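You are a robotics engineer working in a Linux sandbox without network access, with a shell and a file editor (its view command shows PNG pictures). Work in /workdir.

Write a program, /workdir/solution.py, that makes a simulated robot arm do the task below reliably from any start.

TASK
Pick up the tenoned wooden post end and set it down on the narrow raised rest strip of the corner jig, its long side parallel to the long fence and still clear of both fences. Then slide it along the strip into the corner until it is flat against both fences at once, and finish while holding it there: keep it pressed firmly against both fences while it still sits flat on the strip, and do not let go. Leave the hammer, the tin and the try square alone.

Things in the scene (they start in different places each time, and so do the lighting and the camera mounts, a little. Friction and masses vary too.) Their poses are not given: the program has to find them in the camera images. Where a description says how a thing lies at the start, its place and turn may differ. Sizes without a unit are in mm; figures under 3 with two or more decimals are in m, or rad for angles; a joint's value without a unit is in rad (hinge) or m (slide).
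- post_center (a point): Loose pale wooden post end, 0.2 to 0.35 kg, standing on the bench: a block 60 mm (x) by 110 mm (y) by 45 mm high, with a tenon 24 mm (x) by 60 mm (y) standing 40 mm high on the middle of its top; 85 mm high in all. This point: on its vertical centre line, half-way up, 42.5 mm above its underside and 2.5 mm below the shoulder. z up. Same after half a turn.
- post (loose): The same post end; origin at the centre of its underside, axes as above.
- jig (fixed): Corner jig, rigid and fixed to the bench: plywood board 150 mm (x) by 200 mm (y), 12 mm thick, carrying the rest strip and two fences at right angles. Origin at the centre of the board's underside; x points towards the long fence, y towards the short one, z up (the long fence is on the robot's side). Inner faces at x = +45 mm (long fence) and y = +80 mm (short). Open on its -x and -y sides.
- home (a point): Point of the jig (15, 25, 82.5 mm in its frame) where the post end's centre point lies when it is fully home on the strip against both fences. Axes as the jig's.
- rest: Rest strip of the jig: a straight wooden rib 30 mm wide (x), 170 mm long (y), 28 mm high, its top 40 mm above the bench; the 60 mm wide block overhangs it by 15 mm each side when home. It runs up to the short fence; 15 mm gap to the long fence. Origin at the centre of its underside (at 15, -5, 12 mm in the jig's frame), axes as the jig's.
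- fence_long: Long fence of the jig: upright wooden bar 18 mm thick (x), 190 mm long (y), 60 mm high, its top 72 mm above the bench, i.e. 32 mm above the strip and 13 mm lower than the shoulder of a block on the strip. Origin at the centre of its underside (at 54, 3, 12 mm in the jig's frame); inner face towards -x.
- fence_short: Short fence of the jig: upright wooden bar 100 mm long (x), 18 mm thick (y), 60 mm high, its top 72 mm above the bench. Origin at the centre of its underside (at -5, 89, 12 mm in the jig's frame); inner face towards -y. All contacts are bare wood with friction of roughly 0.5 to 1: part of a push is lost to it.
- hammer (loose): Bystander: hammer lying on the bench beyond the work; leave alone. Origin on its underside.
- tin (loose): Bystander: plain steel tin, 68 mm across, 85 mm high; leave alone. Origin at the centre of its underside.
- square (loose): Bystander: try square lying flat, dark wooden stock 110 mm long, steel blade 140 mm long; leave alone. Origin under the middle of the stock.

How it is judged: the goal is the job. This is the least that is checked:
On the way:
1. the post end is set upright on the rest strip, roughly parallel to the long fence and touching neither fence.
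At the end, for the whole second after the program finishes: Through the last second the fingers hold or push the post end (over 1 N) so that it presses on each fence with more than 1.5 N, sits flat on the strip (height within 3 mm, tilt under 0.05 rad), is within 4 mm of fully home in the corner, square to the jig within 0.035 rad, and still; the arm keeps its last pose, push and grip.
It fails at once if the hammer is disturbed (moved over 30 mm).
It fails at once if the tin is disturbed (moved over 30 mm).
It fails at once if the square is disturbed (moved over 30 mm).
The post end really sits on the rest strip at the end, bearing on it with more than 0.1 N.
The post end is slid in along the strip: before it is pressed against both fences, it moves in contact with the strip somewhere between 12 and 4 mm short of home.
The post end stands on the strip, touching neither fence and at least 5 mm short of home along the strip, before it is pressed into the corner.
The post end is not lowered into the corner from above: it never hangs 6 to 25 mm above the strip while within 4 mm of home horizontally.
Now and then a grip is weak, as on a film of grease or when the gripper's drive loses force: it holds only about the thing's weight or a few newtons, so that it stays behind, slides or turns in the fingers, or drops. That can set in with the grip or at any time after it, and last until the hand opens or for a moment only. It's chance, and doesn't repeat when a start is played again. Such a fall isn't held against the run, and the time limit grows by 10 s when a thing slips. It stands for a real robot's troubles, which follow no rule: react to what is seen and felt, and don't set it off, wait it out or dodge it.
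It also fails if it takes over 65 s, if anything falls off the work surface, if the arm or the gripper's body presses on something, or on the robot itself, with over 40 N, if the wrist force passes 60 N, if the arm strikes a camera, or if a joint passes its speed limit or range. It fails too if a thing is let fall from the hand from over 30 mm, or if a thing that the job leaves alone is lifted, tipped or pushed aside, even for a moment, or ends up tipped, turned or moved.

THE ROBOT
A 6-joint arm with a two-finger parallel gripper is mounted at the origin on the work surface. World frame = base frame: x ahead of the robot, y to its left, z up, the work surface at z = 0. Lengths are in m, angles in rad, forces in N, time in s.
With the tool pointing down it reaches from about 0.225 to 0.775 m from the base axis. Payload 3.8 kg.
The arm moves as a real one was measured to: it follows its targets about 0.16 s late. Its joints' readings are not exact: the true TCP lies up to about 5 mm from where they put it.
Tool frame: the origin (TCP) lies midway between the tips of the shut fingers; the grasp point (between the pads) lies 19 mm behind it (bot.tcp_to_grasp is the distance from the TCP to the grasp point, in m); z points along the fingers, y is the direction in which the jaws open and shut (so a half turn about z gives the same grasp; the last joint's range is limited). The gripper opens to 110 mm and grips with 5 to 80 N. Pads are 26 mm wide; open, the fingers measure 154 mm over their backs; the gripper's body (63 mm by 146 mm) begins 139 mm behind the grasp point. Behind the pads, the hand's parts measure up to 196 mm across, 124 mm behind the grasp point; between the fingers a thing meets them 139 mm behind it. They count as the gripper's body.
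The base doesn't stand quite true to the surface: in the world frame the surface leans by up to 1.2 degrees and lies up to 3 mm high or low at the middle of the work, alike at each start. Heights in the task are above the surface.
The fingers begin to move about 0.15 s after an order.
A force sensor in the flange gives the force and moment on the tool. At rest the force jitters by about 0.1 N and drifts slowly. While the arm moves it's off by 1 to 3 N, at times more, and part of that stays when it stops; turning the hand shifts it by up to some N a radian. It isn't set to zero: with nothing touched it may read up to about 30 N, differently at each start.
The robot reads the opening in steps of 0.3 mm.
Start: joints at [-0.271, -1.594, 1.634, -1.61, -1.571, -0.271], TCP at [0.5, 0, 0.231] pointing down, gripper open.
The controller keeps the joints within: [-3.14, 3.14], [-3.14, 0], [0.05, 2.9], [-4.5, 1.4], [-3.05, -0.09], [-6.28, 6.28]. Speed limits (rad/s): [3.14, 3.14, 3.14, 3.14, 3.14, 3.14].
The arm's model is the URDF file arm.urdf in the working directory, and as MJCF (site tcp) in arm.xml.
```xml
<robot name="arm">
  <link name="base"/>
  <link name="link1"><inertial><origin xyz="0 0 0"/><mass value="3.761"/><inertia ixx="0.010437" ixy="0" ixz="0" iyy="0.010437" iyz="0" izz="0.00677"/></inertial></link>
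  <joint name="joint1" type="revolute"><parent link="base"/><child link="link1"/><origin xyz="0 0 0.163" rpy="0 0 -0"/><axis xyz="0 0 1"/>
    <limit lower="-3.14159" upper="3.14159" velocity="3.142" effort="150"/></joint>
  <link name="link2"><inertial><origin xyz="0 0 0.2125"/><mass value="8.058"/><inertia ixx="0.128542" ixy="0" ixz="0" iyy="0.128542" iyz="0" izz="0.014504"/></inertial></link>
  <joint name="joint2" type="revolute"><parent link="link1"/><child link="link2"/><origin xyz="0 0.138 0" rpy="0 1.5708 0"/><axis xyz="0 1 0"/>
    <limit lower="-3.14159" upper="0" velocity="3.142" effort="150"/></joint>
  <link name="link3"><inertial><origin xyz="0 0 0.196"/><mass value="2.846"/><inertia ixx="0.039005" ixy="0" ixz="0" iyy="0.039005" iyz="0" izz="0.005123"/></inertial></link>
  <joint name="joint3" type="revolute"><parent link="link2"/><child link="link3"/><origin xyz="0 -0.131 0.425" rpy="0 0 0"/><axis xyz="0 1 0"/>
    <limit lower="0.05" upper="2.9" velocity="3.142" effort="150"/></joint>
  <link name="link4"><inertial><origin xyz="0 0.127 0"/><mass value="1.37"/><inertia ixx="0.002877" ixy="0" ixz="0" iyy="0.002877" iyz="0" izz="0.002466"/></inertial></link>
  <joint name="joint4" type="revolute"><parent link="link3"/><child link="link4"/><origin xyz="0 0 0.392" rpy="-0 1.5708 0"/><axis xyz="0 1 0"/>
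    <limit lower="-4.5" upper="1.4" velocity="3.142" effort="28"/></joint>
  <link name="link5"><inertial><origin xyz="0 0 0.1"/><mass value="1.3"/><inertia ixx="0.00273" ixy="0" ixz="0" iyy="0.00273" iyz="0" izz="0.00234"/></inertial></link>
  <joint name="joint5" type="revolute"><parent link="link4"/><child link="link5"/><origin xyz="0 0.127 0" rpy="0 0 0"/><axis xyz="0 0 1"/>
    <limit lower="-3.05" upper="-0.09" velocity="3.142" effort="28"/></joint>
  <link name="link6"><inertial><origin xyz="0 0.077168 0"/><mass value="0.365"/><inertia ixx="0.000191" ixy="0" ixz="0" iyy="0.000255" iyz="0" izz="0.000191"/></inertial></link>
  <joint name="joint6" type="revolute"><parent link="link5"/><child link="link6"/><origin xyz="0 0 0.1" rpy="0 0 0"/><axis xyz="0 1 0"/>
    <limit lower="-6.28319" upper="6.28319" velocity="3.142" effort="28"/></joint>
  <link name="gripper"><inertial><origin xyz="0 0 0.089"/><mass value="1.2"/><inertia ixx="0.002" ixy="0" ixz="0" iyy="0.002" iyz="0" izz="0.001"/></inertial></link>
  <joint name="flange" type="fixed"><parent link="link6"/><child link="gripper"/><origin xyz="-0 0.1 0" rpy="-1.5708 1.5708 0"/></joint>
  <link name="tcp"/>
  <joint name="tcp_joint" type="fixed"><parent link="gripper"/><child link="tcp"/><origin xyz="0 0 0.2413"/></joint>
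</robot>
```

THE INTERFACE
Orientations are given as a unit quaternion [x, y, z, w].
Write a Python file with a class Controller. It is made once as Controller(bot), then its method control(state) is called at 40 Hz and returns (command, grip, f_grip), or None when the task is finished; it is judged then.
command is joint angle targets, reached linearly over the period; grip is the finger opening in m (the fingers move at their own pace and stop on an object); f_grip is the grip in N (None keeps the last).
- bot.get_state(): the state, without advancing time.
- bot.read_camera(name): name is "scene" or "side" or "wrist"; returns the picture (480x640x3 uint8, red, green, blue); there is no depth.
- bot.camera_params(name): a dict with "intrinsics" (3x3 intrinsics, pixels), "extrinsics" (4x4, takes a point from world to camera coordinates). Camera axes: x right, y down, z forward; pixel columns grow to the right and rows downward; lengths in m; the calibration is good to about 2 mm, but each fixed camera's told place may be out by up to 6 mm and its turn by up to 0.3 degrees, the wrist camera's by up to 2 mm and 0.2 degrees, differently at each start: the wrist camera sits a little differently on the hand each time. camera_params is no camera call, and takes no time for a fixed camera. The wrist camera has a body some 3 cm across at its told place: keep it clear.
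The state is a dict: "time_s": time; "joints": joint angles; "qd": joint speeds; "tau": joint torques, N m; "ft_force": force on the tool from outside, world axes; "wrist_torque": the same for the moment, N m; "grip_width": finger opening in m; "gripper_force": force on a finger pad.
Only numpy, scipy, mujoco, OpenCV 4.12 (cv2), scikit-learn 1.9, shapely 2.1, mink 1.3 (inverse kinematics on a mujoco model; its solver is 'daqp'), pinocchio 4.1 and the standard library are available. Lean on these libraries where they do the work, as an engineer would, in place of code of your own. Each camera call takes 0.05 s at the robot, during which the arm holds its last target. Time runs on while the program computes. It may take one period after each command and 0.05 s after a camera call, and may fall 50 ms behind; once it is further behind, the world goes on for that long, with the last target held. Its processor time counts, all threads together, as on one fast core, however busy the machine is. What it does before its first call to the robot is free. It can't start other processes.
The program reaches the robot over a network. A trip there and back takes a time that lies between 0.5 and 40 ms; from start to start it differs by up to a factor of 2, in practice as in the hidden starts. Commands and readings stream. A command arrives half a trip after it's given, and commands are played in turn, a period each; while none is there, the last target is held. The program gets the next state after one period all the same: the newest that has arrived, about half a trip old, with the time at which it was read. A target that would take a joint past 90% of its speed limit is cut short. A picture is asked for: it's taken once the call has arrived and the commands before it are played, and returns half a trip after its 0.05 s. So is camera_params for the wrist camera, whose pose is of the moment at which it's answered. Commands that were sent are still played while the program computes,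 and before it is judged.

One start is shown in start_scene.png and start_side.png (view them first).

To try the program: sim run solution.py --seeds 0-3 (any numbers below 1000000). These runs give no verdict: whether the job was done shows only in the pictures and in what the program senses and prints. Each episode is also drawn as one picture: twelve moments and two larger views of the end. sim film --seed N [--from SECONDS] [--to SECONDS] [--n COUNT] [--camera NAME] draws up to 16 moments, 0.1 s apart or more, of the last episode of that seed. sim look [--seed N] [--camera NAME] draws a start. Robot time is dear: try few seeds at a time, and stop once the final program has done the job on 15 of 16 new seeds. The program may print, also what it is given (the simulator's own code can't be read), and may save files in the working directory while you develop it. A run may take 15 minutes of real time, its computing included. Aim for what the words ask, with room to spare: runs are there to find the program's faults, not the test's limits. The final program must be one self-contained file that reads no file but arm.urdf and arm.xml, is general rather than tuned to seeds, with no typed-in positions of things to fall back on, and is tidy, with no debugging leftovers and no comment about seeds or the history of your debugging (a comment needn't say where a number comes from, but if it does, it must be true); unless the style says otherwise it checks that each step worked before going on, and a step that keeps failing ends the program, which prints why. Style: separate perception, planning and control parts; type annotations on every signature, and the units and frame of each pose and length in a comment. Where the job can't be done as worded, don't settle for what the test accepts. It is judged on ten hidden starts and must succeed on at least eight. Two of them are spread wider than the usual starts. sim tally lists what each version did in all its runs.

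View /workdir/start_scene.png

View /workdir/start_side.png

```bash
cd /workdir; ls -la; cat arm.xml; sim --help; sim run --help; sim film --help; sim look --help; nproc
```

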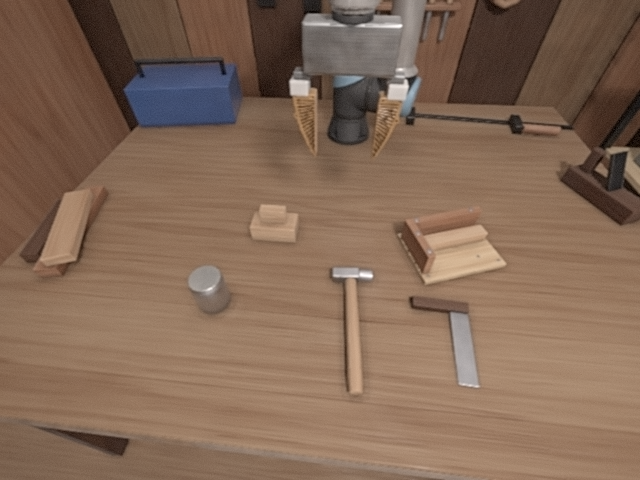

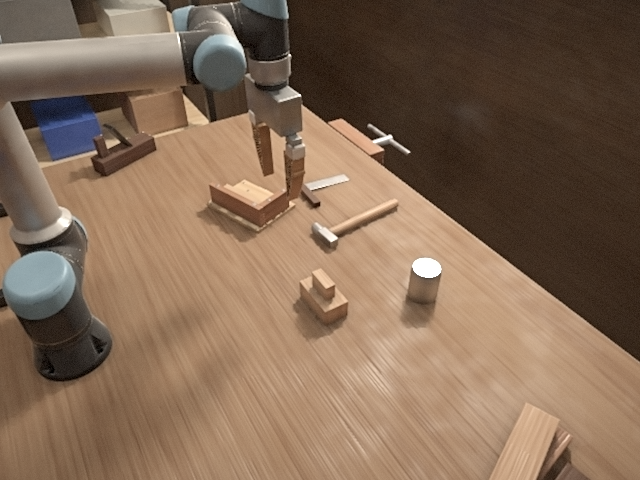

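```text
total 840
drwxr-xr-x  3 agent agent   4096 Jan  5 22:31 .
drwxr-xr-x 23 root  root    4096 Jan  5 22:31 ..
-rw-r--r--  1 agent agent   2853 Jan  1  1970 arm.urdf
-rw-r--r--  1 agent agent   1907 Jan  1  1970 arm.xml
drwxr-xr-x  2 agent agent   4096 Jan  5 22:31 pics
-rw-r--r--  1 agent agent 400801 Jan  1  1970 start_scene.png
-rw-r--r--  1 agent agent 435731 Jan  1  1970 start_side.png
<mujoco model="arm">
  <compiler angle="radian" eulerseq="XYZ"/>
  <worldbody>
    <body name="link1" pos="0 0 0.163" euler="0 0 -0">
      <joint name="joint1" axis="0 0 1" range="-3.14159 3.14159" armature="2.93"/>
      <inertial pos="0 0 0" mass="3.761" fullinertia="0.010437 0.010437 0.00677 0 0 0"/>
      <body name="link2" pos="0 0.138 0" euler="0 1.5708 0">
        <joint name="joint2" axis="0 1 0" range="-3.14159 0" armature="2.94"/>
        <inertial pos="0 0 0.2125" mass="8.058" fullinertia="0.128542 0.128542 0.014504 0 0 0"/>
        <body name="link3" pos="0 -0.131 0.425" euler="0 0 0">
          <joint name="joint3" axis="0 1 0" range="0.05 2.9" armature="2.6"/>
          <inertial pos="0 0 0.196" mass="2.846" fullinertia="0.039005 0.039005 0.005123 0 0 0"/>
          <body name="link4" pos="0 0 0.392" euler="-0 1.5708 0">
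            <joint name="joint4" axis="0 1 0" range="-4.5 1.4" armature="0.307"/>
            <inertial pos="0 0.127 0" mass="1.37" fullinertia="0.002877 0.002877 0.002466 0 0 0"/>
            <body name="link5" pos="0 0.127 0" euler="0 0 0">
              <joint name="joint5" axis="0 0 1" range="-3.05 -0.09" armature="0.302"/>
              <inertial pos="0 0 0.1" mass="1.3" fullinertia="0.00273 0.00273 0.00234 0 0 0"/>
              <body name="link6" pos="0 0 0.1" euler="0 0 0">
                <joint name="joint6" axis="0 1 0" range="-6.28319 6.28319" armature="0.292"/>
                <inertial pos="0 0.077168 0" mass="0.365" fullinertia="0.000191 0.000255 0.000191 0 0 0"/>
                <body name="gripper" pos="-0 0.1 0" euler="-1.5708 1.5708 0">
                  <inertial pos="0 0 0.089" mass="1.2" diaginertia="0.002 0.002 0.001"/>
                  <site name="tcp" pos="0 0 0.2413"/>
                </body>
              </body>
            </body>
          </body>
        </body>
      </body>
    </body>
  </worldbody>
</mujoco>usage: sim [-h] {run,look,film,tally} ...

positional arguments:
  {run,look,film,tally}

options:
  -h, --help            show this help message and exit
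usage: sim run [-h] [--seeds SEEDS] [--film] program

positional arguments:
  program

options:
  -h, --help     show this help message and exit
  --seeds SEEDS
  --film
usage: sim film [-h] [--seed SEED] [--from START] [--to STOP] [--n N]
                [--camera CAMERA]

options:
  -h, --help       show this help message and exit
  --seed SEED
  --from START
  --to STOP
  --n N
  --camera CAMERA
usage: sim look [-h] [--seed SEED] [--camera CAMERA]

options:
  -h, --help       show this help message and exit
  --seed SEED
  --camera CAMERA
4
```

```bash
cd /workdir; for s in 1 2 3 4 5 6; do sim look --seed $s; done; sim look --seed 1 --camera wrist; ls -la pics; sim tally; which python python3; python3 -c "import cv2,mujoco,scipy;print(cv2.__version__,mujoco.__version__,scipy.__version__)"
```

```text
picture: /workdir/pics/look_1.png
picture: /workdir/pics/look_2.png
picture: /workdir/pics/look_3.png
picture: /workdir/pics/look_4.png
picture: /workdir/pics/look_5.png
picture: /workdir/pics/look_6.png
picture: /workdir/pics/look_7.png
total 2844
drwxr-xr-x 2 agent agent   4096 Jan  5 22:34 .
drwxr-xr-x 3 agent agent   4096 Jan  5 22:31 ..
-rw-r--r-- 1 agent agent 417892 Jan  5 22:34 look_1.png
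-rw-r--r-- 1 agent agent 419003 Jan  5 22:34 look_2.png
-rw-r--r-- 1 agent agent 406240 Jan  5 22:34 look_3.png
-rw-r--r-- 1 agent agent 421244 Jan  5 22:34 look_4.png
-rw-r--r-- 1 agent agent 419826 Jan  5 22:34 look_5.png
-rw-r--r-- 1 agent agent 419889 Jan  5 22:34 look_6.png
-rw-r--r-- 1 agent agent 382408 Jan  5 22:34 look_7.png
no runs yet
/bin/python
/bin/python3
4.12.0 3.10.0 1.16.1
```

```bash
cd /workdir; python3 -c "
import cv2,numpy as np
i=[cv2.imread(f'pics/look_{k}.png') for k in range(1,7)]
print(i[0].shape)
cv2.imwrite('pics/m.png',np.vstack([np.hstack(i[:3]),np.hstack(i[3:])]))"
```

View /workdir/pics/m.png

View /workdir/pics/look_7.png

```text
(480, 640, 3)
```

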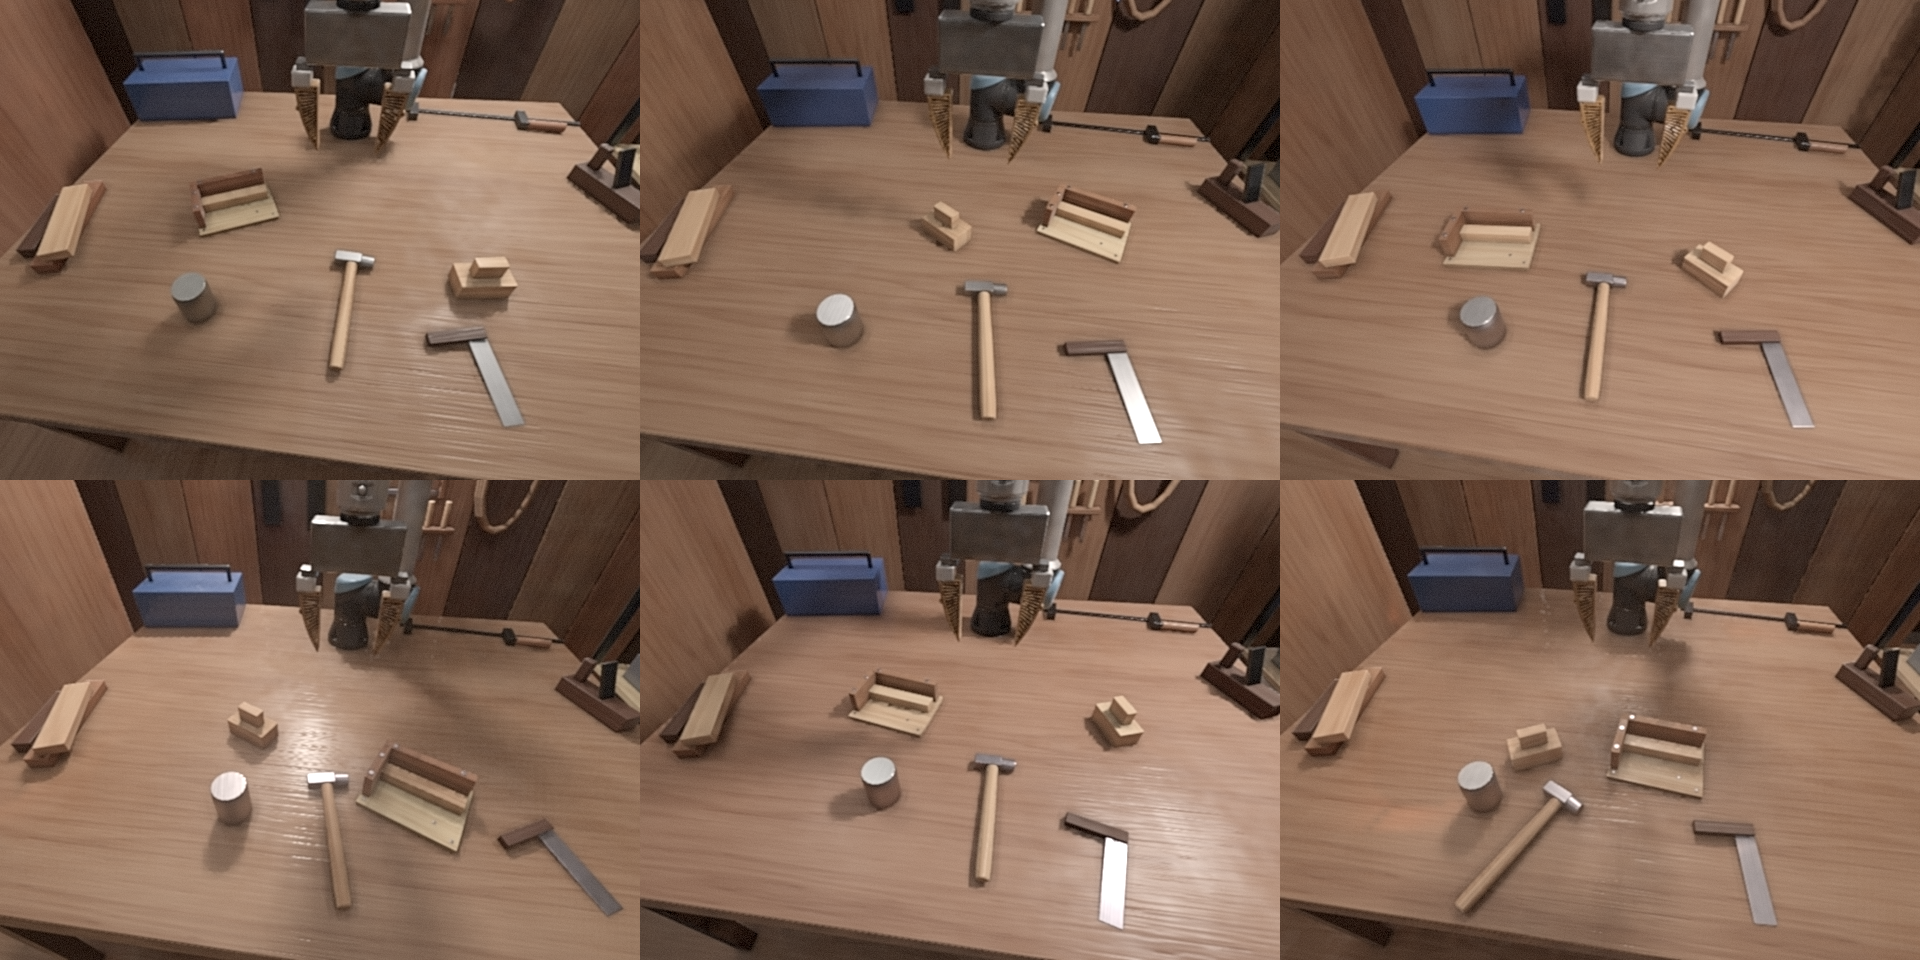

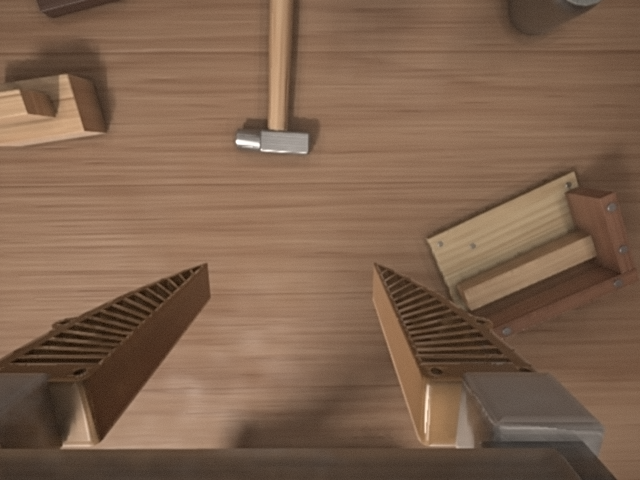

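```bash
cd /workdir; mkdir -p dev data; cat > dev/grab.py <<'E'
import numpy as np, pickle, time, os
class Controller:
    def __init__(s,bot):
        s.bot=bot
    def control(s,st):
        d={}
        for n in ("scene","side","wrist"):
            im=s.bot.read_camera(n); p=s.bot.camera_params(n)
            d[n]=(im,np.array(p['intrinsics']),np.array(p['extrinsics']))
            np.set_printoptions(precision=4,suppress=True)
            print(n,p.keys(),d[n][1].ravel(),'\n',np.linalg.inv(d[n][2]))
        print(st,s.bot.tcp_to_grasp,[a for a in dir(s.bot) if a[0]!='_'], os.getcwd())
        pickle.dump(d,open('data/start_%d.pkl'%(int(d['scene'][0].sum())%100000),'wb'))
        return None
E
time sim run dev/grab.py --seeds 1; ls data pics
```

```text
seed 1: ran (1.46 s)
  peaks (forces smoothed over 0.04 s; joint_speed as a share of its limit): {'wrist_N': 0.02, 'joint_speed': 0.0}
  printed:
    scene dict_keys(['intrinsics', 'extrinsics']) [318.4908   0.     316.2427   0.     318.4908 238.495    0.       0.
       1.    ] 
     [[-0.1168  0.7431 -0.6589  1.0493]
     [ 0.9931  0.0855 -0.0796  0.0043]
     [-0.0028 -0.6637 -0.748   0.5793]
     [ 0.      0.      0.      1.    ]]
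    side dict_keys(['intrinsics', 'extrinsics']) [512.728    0.     320.9305   0.     512.728  244.1025   0.       0.
       1.    ] 
     [[ 0.8752 -0.3107  0.3709  0.1072]
     [-0.4838 -0.5511  0.6799 -0.8744]
     [-0.0068 -0.7744 -0.6326  0.8595]
     [ 0.      0.      0.      1.    ]]
    wrist dict_keys(['intrinsics', 'extrinsics']) [349.1094   0.     324.3244   0.     349.1094 240.7109   0.       0.
       1.    ] 
     [[-0.0008 -0.9674 -0.2531  0.5843]
     [-1.      0.0007  0.0004 -0.0206]
     [-0.0002  0.2531 -0.9674  0.4515]
     [ 0.      0.      0.      1.    ]]
    {'time_s': 0.0, 'joints': array([-0.2713, -1.5943,  1.6338, -1.6103, -1.5708, -0.2713]), 'qd': array([-0.0004,  0.0006, -0.0022, -0.0003,  0.003 ,  0.0023]), 'tau': array([ -0.24  , -23.4925, -24.5776,  -2.8331,  -0.0358,   0.0076]), 'ft_force': array([ 0.4498, -4.1716, -1.7233]), 'wrist_torque': array([-0.0217, -0.0241,  0.0674]), 'gripper_force': 0.0, 'grip_width': 0.11043999999999998} 0.0189 ['Unreachable', 'camera_params', 'get_state', 'read_camera', 'tcp_to_grasp'] /workdir
1 run
data:
start_74836.pkl

pics:
look_1.png
look_2.png
look_3.png
look_4.png
look_5.png
look_6.png
look_7.png
m.png

real	0m1.485s
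user	0m0.026s
sys	0m0.003s
```

```bash
cd /workdir; sed -i '/print(/d' dev/grab.py; sim run dev/grab.py --seeds 2-7 | grep seed; python3 -c "
import cv2,numpy as np,pickle,glob,os
fs=sorted(glob.glob('data/start*'),key=os.path.getmtime)
rows=[]
for f in fs[:6]:
    d=pickle.load(open(f,'rb')); r=[]
    for n in ('scene','side'):
        im=d[n][0]; g=cv2.GaussianBlur(im.astype(np.float32),(0,0),1)+4
        L=np.log(g); y=(L[...,1]-0.5*L[...,0]-0.5*L[...,2])
        y=y-np.median(y)
        r+= [im[...,::-1], cv2.cvtColor(np.clip(100+y*1500,0,255).astype(np.uint8),cv2.COLOR_GRAY2BGR)]
    rows.append(np.hstack(r))
cv2.imwrite('pics/m.png',cv2.resize(np.vstack(rows[:5]),None,fx=.75,fy=.75,interpolation=cv2.INTER_AREA))"
```

View /workdir/pics/m.png

```text
seed 2: ran (1.46 s)
seed 3: ran (1.47 s)
seed 4: ran (1.47 s)
seed 5: ran (1.47 s)
seed 6: ran (1.47 s)
seed 7: ran (1.46 s)
```

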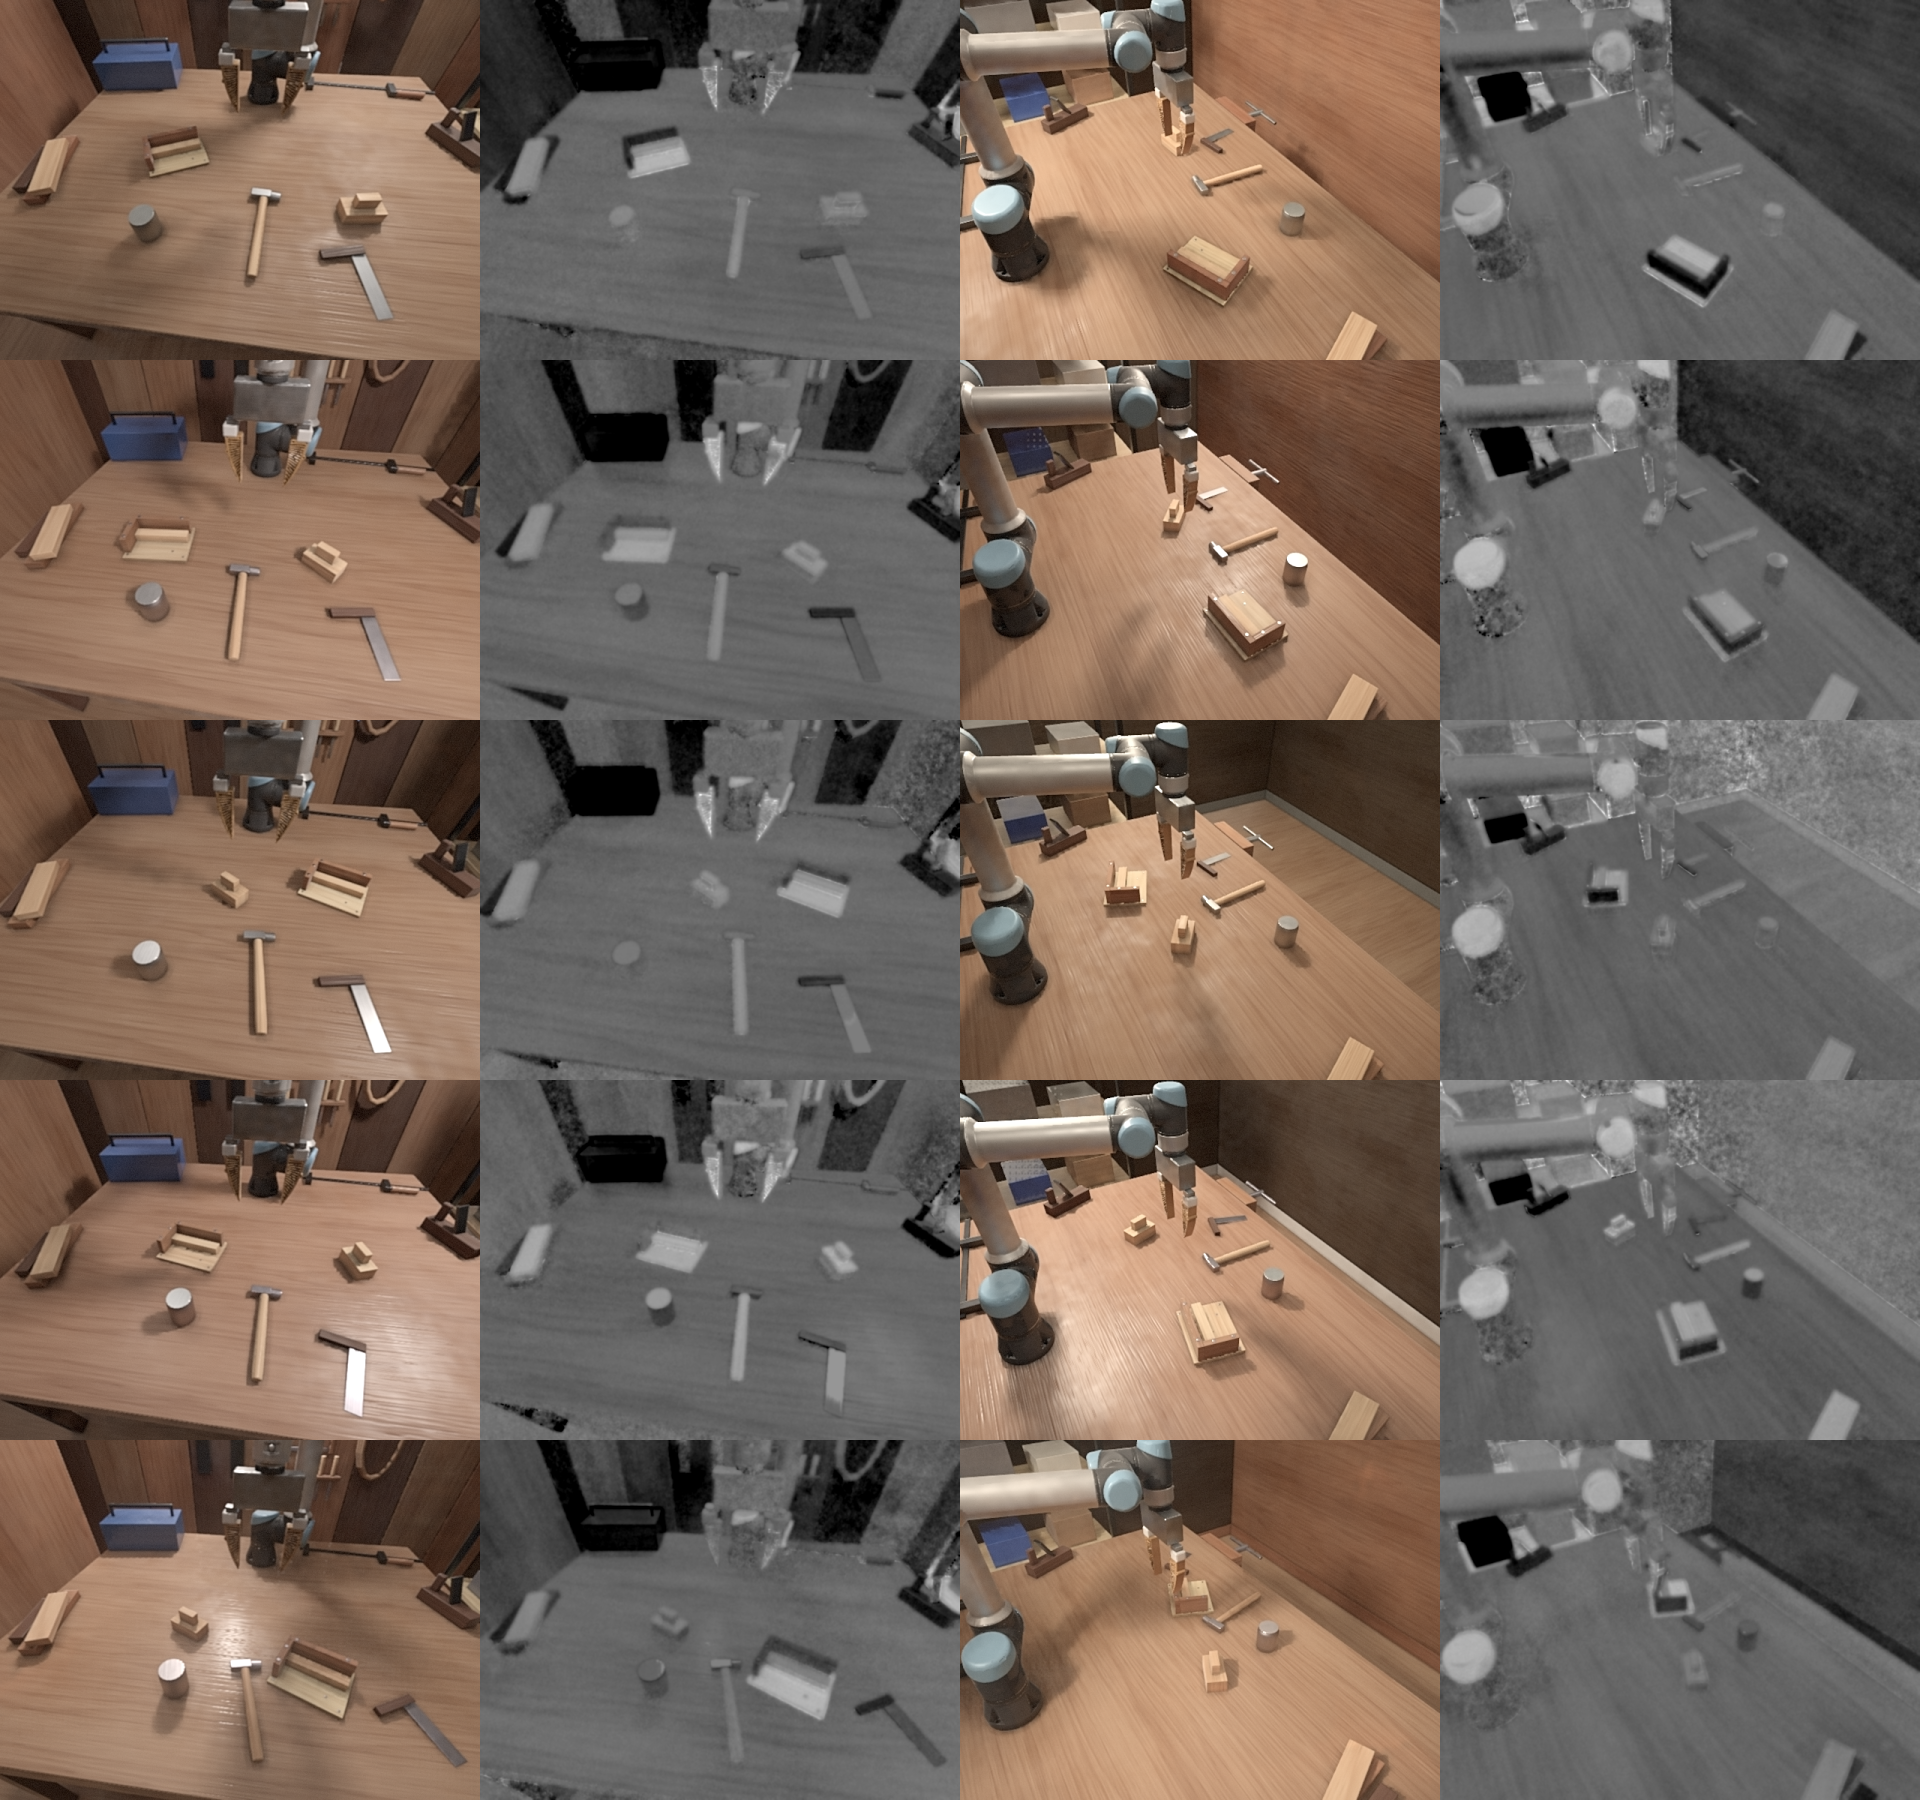

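```bash
cd /workdir; cat > dev/p1_head.py <<'E'
"""Set the post end on the rest strip of the corner jig, slide it home and hold it there.

Units are m, rad, N and s throughout, and px in pictures. A pose is a 4x4 matrix that takes
points from a thing's own frame to the world (base) frame, unless another frame is named.
"""
from __future__ import annotations

import itertools
from collections import deque
from dataclasses import dataclass
from typing import Any, Callable, Generator, Optional, Sequence

import cv2
import mink
import mujoco
import numpy as np
from scipy.spatial.transform import Rotation

Array = np.ndarray
Command = tuple[Array, float, float]  # joint targets (rad), finger opening (m), grip (N)
Steps = Generator[Command, None, Any]  # a piece of behaviour: one command per period


# ======================================================================================
# Geometry
# ======================================================================================

def make_pose(position: Sequence[float] = (0, 0, 0), turn: Sequence[float] = (0, 0, 0)) -> Array:
    """Pose from a position (m) and a rotation vector (rad), both in the parent frame."""
    pose = np.eye(4)
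    pose[:3, :3] = Rotation.from_rotvec(turn).as_matrix()
    pose[:3, 3] = position
    return pose


def transform(pose: Array, points: Array) -> Array:
    """Points (m) of the pose's own frame, expressed in its parent frame."""
    return points @ pose[:3, :3].T + pose[:3, 3]


def relative(frame: Array, pose: Array) -> Array:
    """`pose` expressed in `frame`; both are given in the same parent frame."""
    return np.linalg.inv(frame) @ pose


def shifted(pose: Array, shift: Sequence[float]) -> Array:
    """The pose moved by `shift` (m, parent frame)."""
    return make_pose(shift) @ pose


def turn_of(pose: Array) -> Array:
    """Rotation vector (rad, parent frame) of a pose."""
    return Rotation.from_matrix(pose[:3, :3]).as_rotvec()


def yaw_of(pose: Array) -> float:
    """Heading (rad) of the pose's x axis about its parent's z axis."""
    return float(np.arctan2(pose[1, 0], pose[0, 0]))


def tilt_of(pose: Array) -> float:
    """Angle (rad) between the pose's z axis and its parent's."""
    return float(np.arccos(np.clip(pose[2, 2], -1, 1)))


class Shape:
    """A rigid union of boxes, with points spread along its edges (m, own frame)."""

    def __init__(self, boxes_mm: Sequence[Sequence[float]], pale_boxes: int = 0,
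                 spacing: float = 0.005) -> None:
        """Boxes are (x0, y0, z0, x1, y1, z1) in mm, the first `pale_boxes` of pale wood;
        `spacing` (m) is the distance between edge points."""
        self.boxes = np.array(boxes_mm, float).reshape(-1, 2, 3) / 1000
        self.pale_boxes = pale_boxes
        self.corners = np.array([list(itertools.product(*box.T)) for box in self.boxes])
        points, directions = [], []
        for corners in self.corners:
            for start, end in itertools.combinations(corners, 2):
                if np.count_nonzero(start != end) == 1:
                    length = np.linalg.norm(end - start)
                    count = max(1, round(length / spacing) - 1)
                    points.extend(np.linspace(start, end, count + 2)[1:-1])
                    directions.extend([(end - start) / length] * count)
        self.points, self.directions = np.array(points), np.array(directions)

    def hides(self, points: Array, eye: Array) -> Array:
        """Which points the shape hides from `eye` (both in m, own frame)."""
        rays = eye - points + 1e-12
        hidden = np.zeros(len(points), bool)
        for low, high in self.boxes:
            a, b = (low + 1e-4 - points) / rays, (high - 1e-4 - points) / rays
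            hidden |= np.minimum(a, b).max(axis=1).clip(0) < np.maximum(a, b).min(axis=1).clip(None, 1)
        return hidden


Solid = tuple[Shape, Array]  # a shape and its pose in the world

POST = Shape([(-30, -55, 0, 30, 55, 45),  # block
              (-12, -30, 45, 12, 30, 85)], pale_boxes=2, spacing=0.004)  # tenon
JIG = Shape([(-75, -100, 0, 75, 100, 12),  # board
             (0, -90, 12, 30, 80, 40),  # rest strip
             (45, -92, 12, 63, 98, 72),  # long fence
             (-55, 80, 12, 45, 98, 72)], pale_boxes=2, spacing=0.006)  # short fence
HOME = np.array([0.015, 0.025, 0.040])  # m, jig frame: the post's origin when fully home
TENON_WIDTH = 0.024  # m, along the post's x
HALF_TURN = make_pose(turn=(0, 0, np.pi))  # post frame: leaves the post looking the same

E
cat > dev/p2_perc.py <<'E'

# ======================================================================================
# Perception
# ======================================================================================

class View:
    """One calibrated picture, prepared for finding edges and pale wood."""

    def __init__(self, image: Array, intrinsics: Array, extrinsics: Array,
                 occluders: Sequence[Solid] = ()) -> None:
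        """`intrinsics` in px; `extrinsics` takes world points to the camera frame (m)."""
        self.projection = intrinsics @ extrinsics[:3]
        self.eye = np.linalg.inv(extrinsics)[:3, 3]  # m, world
        self.occluders = list(occluders)
        log_rgb = cv2.log(cv2.GaussianBlur(image.astype(np.float32), (0, 0), 0.7) + 8)
        red, green, blue = cv2.split(log_rgb)
        # Pale wood is yellower than the bench, and this measure of it ignores shading.
        chroma = cv2.GaussianBlur(green - (red + blue) / 2, (0, 0), 1.0)
        self.paleness = chroma - np.median(chroma[120:400:4, 120:520:4])
        self.features = cv2.merge([(red + 2 * green + blue) / 4, 4 * chroma])

    def project(self, points: Array) -> Array:
        """Pixels of world points (m)."""
        rays = points @ self.projection[:, :3].T + self.projection[:, 3]
        return rays[..., :2] / np.maximum(rays[..., 2:], 1e-3)

    def point_at(self, pixel: Array, height: float) -> Array:
        """World point (m) seen at `pixel` if it lies at world z = `height` (m)."""
        ray = np.linalg.solve(self.projection[:, :3], [*pixel, 1.0])
        return self.eye + ray * (height - self.eye[2]) / ray[2]

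    def contrast(self, pixels: Array, normals: Array) -> Array:
        """Strength of the step across `normals` at an (n, m, 2) array of pixels."""
        ahead, behind = (cv2.remap(self.features, (pixels + side * normals).astype(np.float32), None,
                                   cv2.INTER_LINEAR, borderMode=cv2.BORDER_REPLICATE) for side in (1, -1))
        step = ahead - behind
        return np.hypot(step[..., 0], step[..., 1])

    def visible_edges(self, shape: Shape, pose: Array,
                      others: Sequence[Solid]) -> tuple[Array, Array, Array]:
        """The shape's edge points in sight: world points (m), pixels and unit picture normals."""
        points = transform(pose, shape.points)
        pixels = self.project(points)
        seen = np.all((pixels > 4) & (pixels < np.array(self.paleness.shape[::-1]) - 5), axis=1)
        for blocker, blocker_pose in [(shape, pose), *others, *self.occluders]:
            to_blocker = np.linalg.inv(blocker_pose)
            seen[seen] = ~blocker.hides(transform(to_blocker, points[seen]), transform(to_blocker, self.eye))
        points, pixels = points[seen], pixels[seen]
        along = self.project(points + 1e-3 * shape.directions[seen] @ pose[:3, :3].T) - pixels
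        along /= np.linalg.norm(along, axis=1, keepdims=True) + 1e-9
        return points, pixels, along[:, ::-1] * (1, -1)

    def silhouette(self, box_corners: Array, pose: Array) -> Array:
        """Picture mask of boxes given by their corners (m, in the frame of `pose`)."""
        mask = np.zeros(self.paleness.shape, np.uint8)
        for corners in self.project(transform(pose, box_corners)):
            cv2.fillConvexPoly(mask, cv2.convexHull(corners.round().astype(np.int32)), 1)
        return mask


@dataclass
class Fit:
    """A shape laid onto pictures."""
    pose: Array  # world
    support: float  # share of its edge points in sight that lie on edges of the pictures


EDGE_CONTRAST = 0.05  # step in log brightness from which an edge counts as clear
# How far a fit may stray from its first guess: x, y, z (m) and turns about them (rad), world axes.
ON_BENCH = np.array([0.05, 0.05, 0.003, 0.01, 0.01, 0.5])
FREE = np.array([0.02, 0.02, 0.02, 0.2, 0.2, 0.2])


def nearest_edges(view: View, pixels: Array, normals: Array, reach: float) -> tuple[Array, Array]:
    """Distance (px) along each normal to the likeliest edge within `reach` (px), and its weight."""
    offsets = np.arange(-reach - 0.5, reach + 0.75, 0.5)
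    strength = view.contrast(pixels[:, None] + offsets[:, None] * normals[:, None], normals[:, None])
    before, here, after = strength[:, :-2], strength[:, 1:-1], strength[:, 2:]
    peaks = (here >= before) & (here > after)
    clarity = peaks * here ** 2 / (here ** 2 + EDGE_CONTRAST ** 2)
    best = np.argmax(clarity * np.exp(-(offsets[1:-1] / reach) ** 2), axis=1)
    at = np.arange(len(pixels)), best
    curvature = np.minimum(before[at] - 2 * here[at] + after[at], -1e-6)
    vertex = np.clip(0.25 * (before[at] - after[at]) / curvature, -0.25, 0.25)
    return offsets[best + 1] + vertex, clarity[at]


def fit_edges(shape: Shape, guess: Array, views: Sequence[View], freedom: Array,
              others: Sequence[Solid] = (), reach: float = 6.0) -> Fit:
    """Refine the pose `guess` (world) until the shape's edges lie on those of the pictures.

    Robust Gauss-Newton steps, with edges sought anew each step within a shrinking `reach` (px).
    """
    change, pose, support = np.zeros(6), guess, 0.0
    for span in np.geomspace(reach, 2.0, 10):
        hessian, gradient, agreement = np.diag(freedom ** -2.0), -change / freedom ** 2, []
        for view in views:
            points, pixels, normals = view.visible_edges(shape, pose, others)
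            if len(points) < 10:
                continue
            distance, clarity = nearest_edges(view, pixels, normals, span)
            flow = (view.project(points[:, None] + 1e-5 * np.eye(3)) - pixels[:, None]) / 1e-5
            by_shift = np.einsum("nij,nj->ni", flow, normals)
            jacobian = np.hstack([by_shift, np.cross(points - pose[:3, 3], by_shift)])
            weighted = jacobian.T * (0.3 * clarity / (1 + (2 * distance / span) ** 2) ** 2)
            hessian += weighted @ jacobian
            gradient += weighted @ distance
            agreement.extend(clarity * (np.abs(distance) < 1.2))
        change += np.linalg.solve(hessian, gradient)
        pose = make_pose(guess[:3, 3] + change[:3], change[3:]) @ shifted(guess, -guess[:3, 3])
        support = float(np.mean(agreement)) if agreement else 0.0
    return Fit(pose, support)


def scan(shape: Shape, guesses: Sequence[Array], view: View, radius: float, step: float,
         others: Sequence[Solid] = ()) -> list[Array]:
    """Slide each guess (world) over a level grid (`radius`, `step` in m) to where its edges
    match the picture best; returns the poses so found, best first."""
    ticks = np.arange(-radius, radius + step / 2, step)
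    shifts = np.array(list(itertools.product(ticks, ticks, [0.0])))
    found = []
    for guess in guesses:
        _, pixels, normals = view.visible_edges(shape, guess, others)
        if len(pixels) < 20:
            continue
        moves = view.project(guess[:3, 3] + shifts) - view.project(guess[:3, 3])
        strength = view.contrast(pixels[::2] + moves[:, None], normals[::2])
        scores = np.mean(strength / (strength + 2 * EDGE_CONTRAST), axis=1)
        found.append((scores.max(), shifted(guess, shifts[scores.argmax()])))
    return [pose for _, pose in sorted(found, key=lambda item: -item[0])]


def pale_patches(view: View, height: float, others: Sequence[Solid]) -> list[tuple[Array, Array]]:
    """Patches of pale wood within the arm's reach: the centre (m, world), taken to lie at
    world z = `height` (m), and the picture mask of each."""
    pale = (cv2.GaussianBlur(view.paleness, (0, 0), 1.5) > 0.012).astype(np.uint8)
    for shape, pose in others:
        pale[view.silhouette(shape.corners, pose) > 0] = 0
    pale = cv2.morphologyEx(pale, cv2.MORPH_OPEN, np.ones((7, 7), np.uint8))
    count, labels, stats, centres = cv2.connectedComponentsWithStats(pale)
    patches = []
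    for label in range(1, count):
        centre = view.point_at(centres[label], height)
        if stats[label, cv2.CC_STAT_AREA] > 150 and centre[0] > 0.1 and 0.2 < np.hypot(*centre[:2]) < 0.85:
            patches.append((centre, labels == label))
    return patches


def overlap(a: Array, b: Array) -> float:
    """Intersection over union of two picture masks."""
    return np.count_nonzero(a & b) / max(1, np.count_nonzero(a | b))


def find_on_bench(shape: Shape, yaws: Array, views: Sequence[View],
                  others: Sequence[Solid] = ()) -> list[Fit]:
    """Places where the shape may stand on the bench with a heading near one of `yaws`
    (rad, world), likeliest first. The first view proposes them, all views refine them."""
    view, found = views[0], []
    for centre, patch in pale_patches(view, 0.03, others):
        guesses = [make_pose((*centre[:2], 0), (0, 0, yaw)) for yaw in yaws]
        expected = view.silhouette(shape.corners[:shape.pale_boxes], guesses[0])
        if np.count_nonzero(patch) < 0.25 * np.count_nonzero(expected):
            continue
        for guess in scan(shape, guesses, view, 0.048, 0.004, others)[:3]:
            fit = fit_edges(shape, guess, views, ON_BENCH, others, reach=4.0)
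            cover = overlap(patch, view.silhouette(shape.corners[:shape.pale_boxes], fit.pose))
            found.append((fit.support + 0.5 * cover, fit))
            fit.dbg=cover
    return [fit for _, fit in sorted(found, key=lambda item: -item[0])]

E
cat > dev/util.py <<'E'
import sys,pickle,glob,os,time
exec(open('dev/p1_head.py').read().replace('from __future__ import annotations','')+open('dev/p2_perc.py').read())
np.set_printoptions(precision=4,suppress=True,linewidth=200)
def draw(im,view,items,crop=None,scale=3,half=70):
    big=cv2.resize(np.ascontiguousarray(im[...,::-1]),None,fx=scale,fy=scale,interpolation=cv2.INTER_CUBIC)
    for i,(sh,po) in enumerate(items):
        _,px,_=view.visible_edges(sh,po,[o for j,o in enumerate(items) if j!=i])
        for p in px: cv2.circle(big,tuple(int(round(v)) for v in (p+.5)*scale-.5),1,(0,255,0) if i==0 else (255,80,0),-1)
    if crop is None: return big
    c=view.project(crop)*scale
    return cv2.getRectSubPix(big,(int(2*half*scale),int(2*half*scale)),tuple(map(float,c)))
E
cat > dev/t1.py <<'E'
exec(open('dev/util.py').read())
rows=[]
for f in sorted(glob.glob('data/start*')):
    d=pickle.load(open(f,'rb')); t=time.process_time()
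    vs=[View(*d[n]) for n in ('scene','side')]
    J=find_on_bench(JIG,np.pi+np.arange(-1.5,1.51,.1),vs[:1])
    P=find_on_bench(POST,np.arange(0,np.pi,.15),vs[:1],[(JIG,J[0].pose)])
    print(f,time.process_time()-t)
    for L in (J,P): print('  ',L[0].pose[:3,3],round(yaw_of(L[0].pose),3),[(round(x.support,2),round(x.dbg,2)) for x in L[:6]])
    it=[(JIG,J[0].pose),(POST,P[0].pose)]
    rows.append(np.vstack([draw(d[n][0],v,it,c[1][:3,3]+[0,0,.03],2) for n,v in zip(('scene','side'),vs) for c in it]))
cv2.imwrite('pics/m.png',np.hstack(rows))
E
python3 dev/t1.py
```

View /workdir/pics/m.png

```text
data/start_16577.pkl 0.19577086
   [0.6709 0.1706 0.0051] 2.728 [(0.88, np.float64(0.77)), (0.88, np.float64(0.77)), (0.87, np.float64(0.78))]
Traceback (most recent call last):
  File "/workdir/dev/t1.py", line 9, in <module>
    for L in (J,P): print('  ',L[0].pose[:3,3],round(yaw_of(L[0].pose),3),[(round(x.support,2),round(x.dbg,2)) for x in L[:6]])
                               ~^^^
IndexError: list index out of range
```

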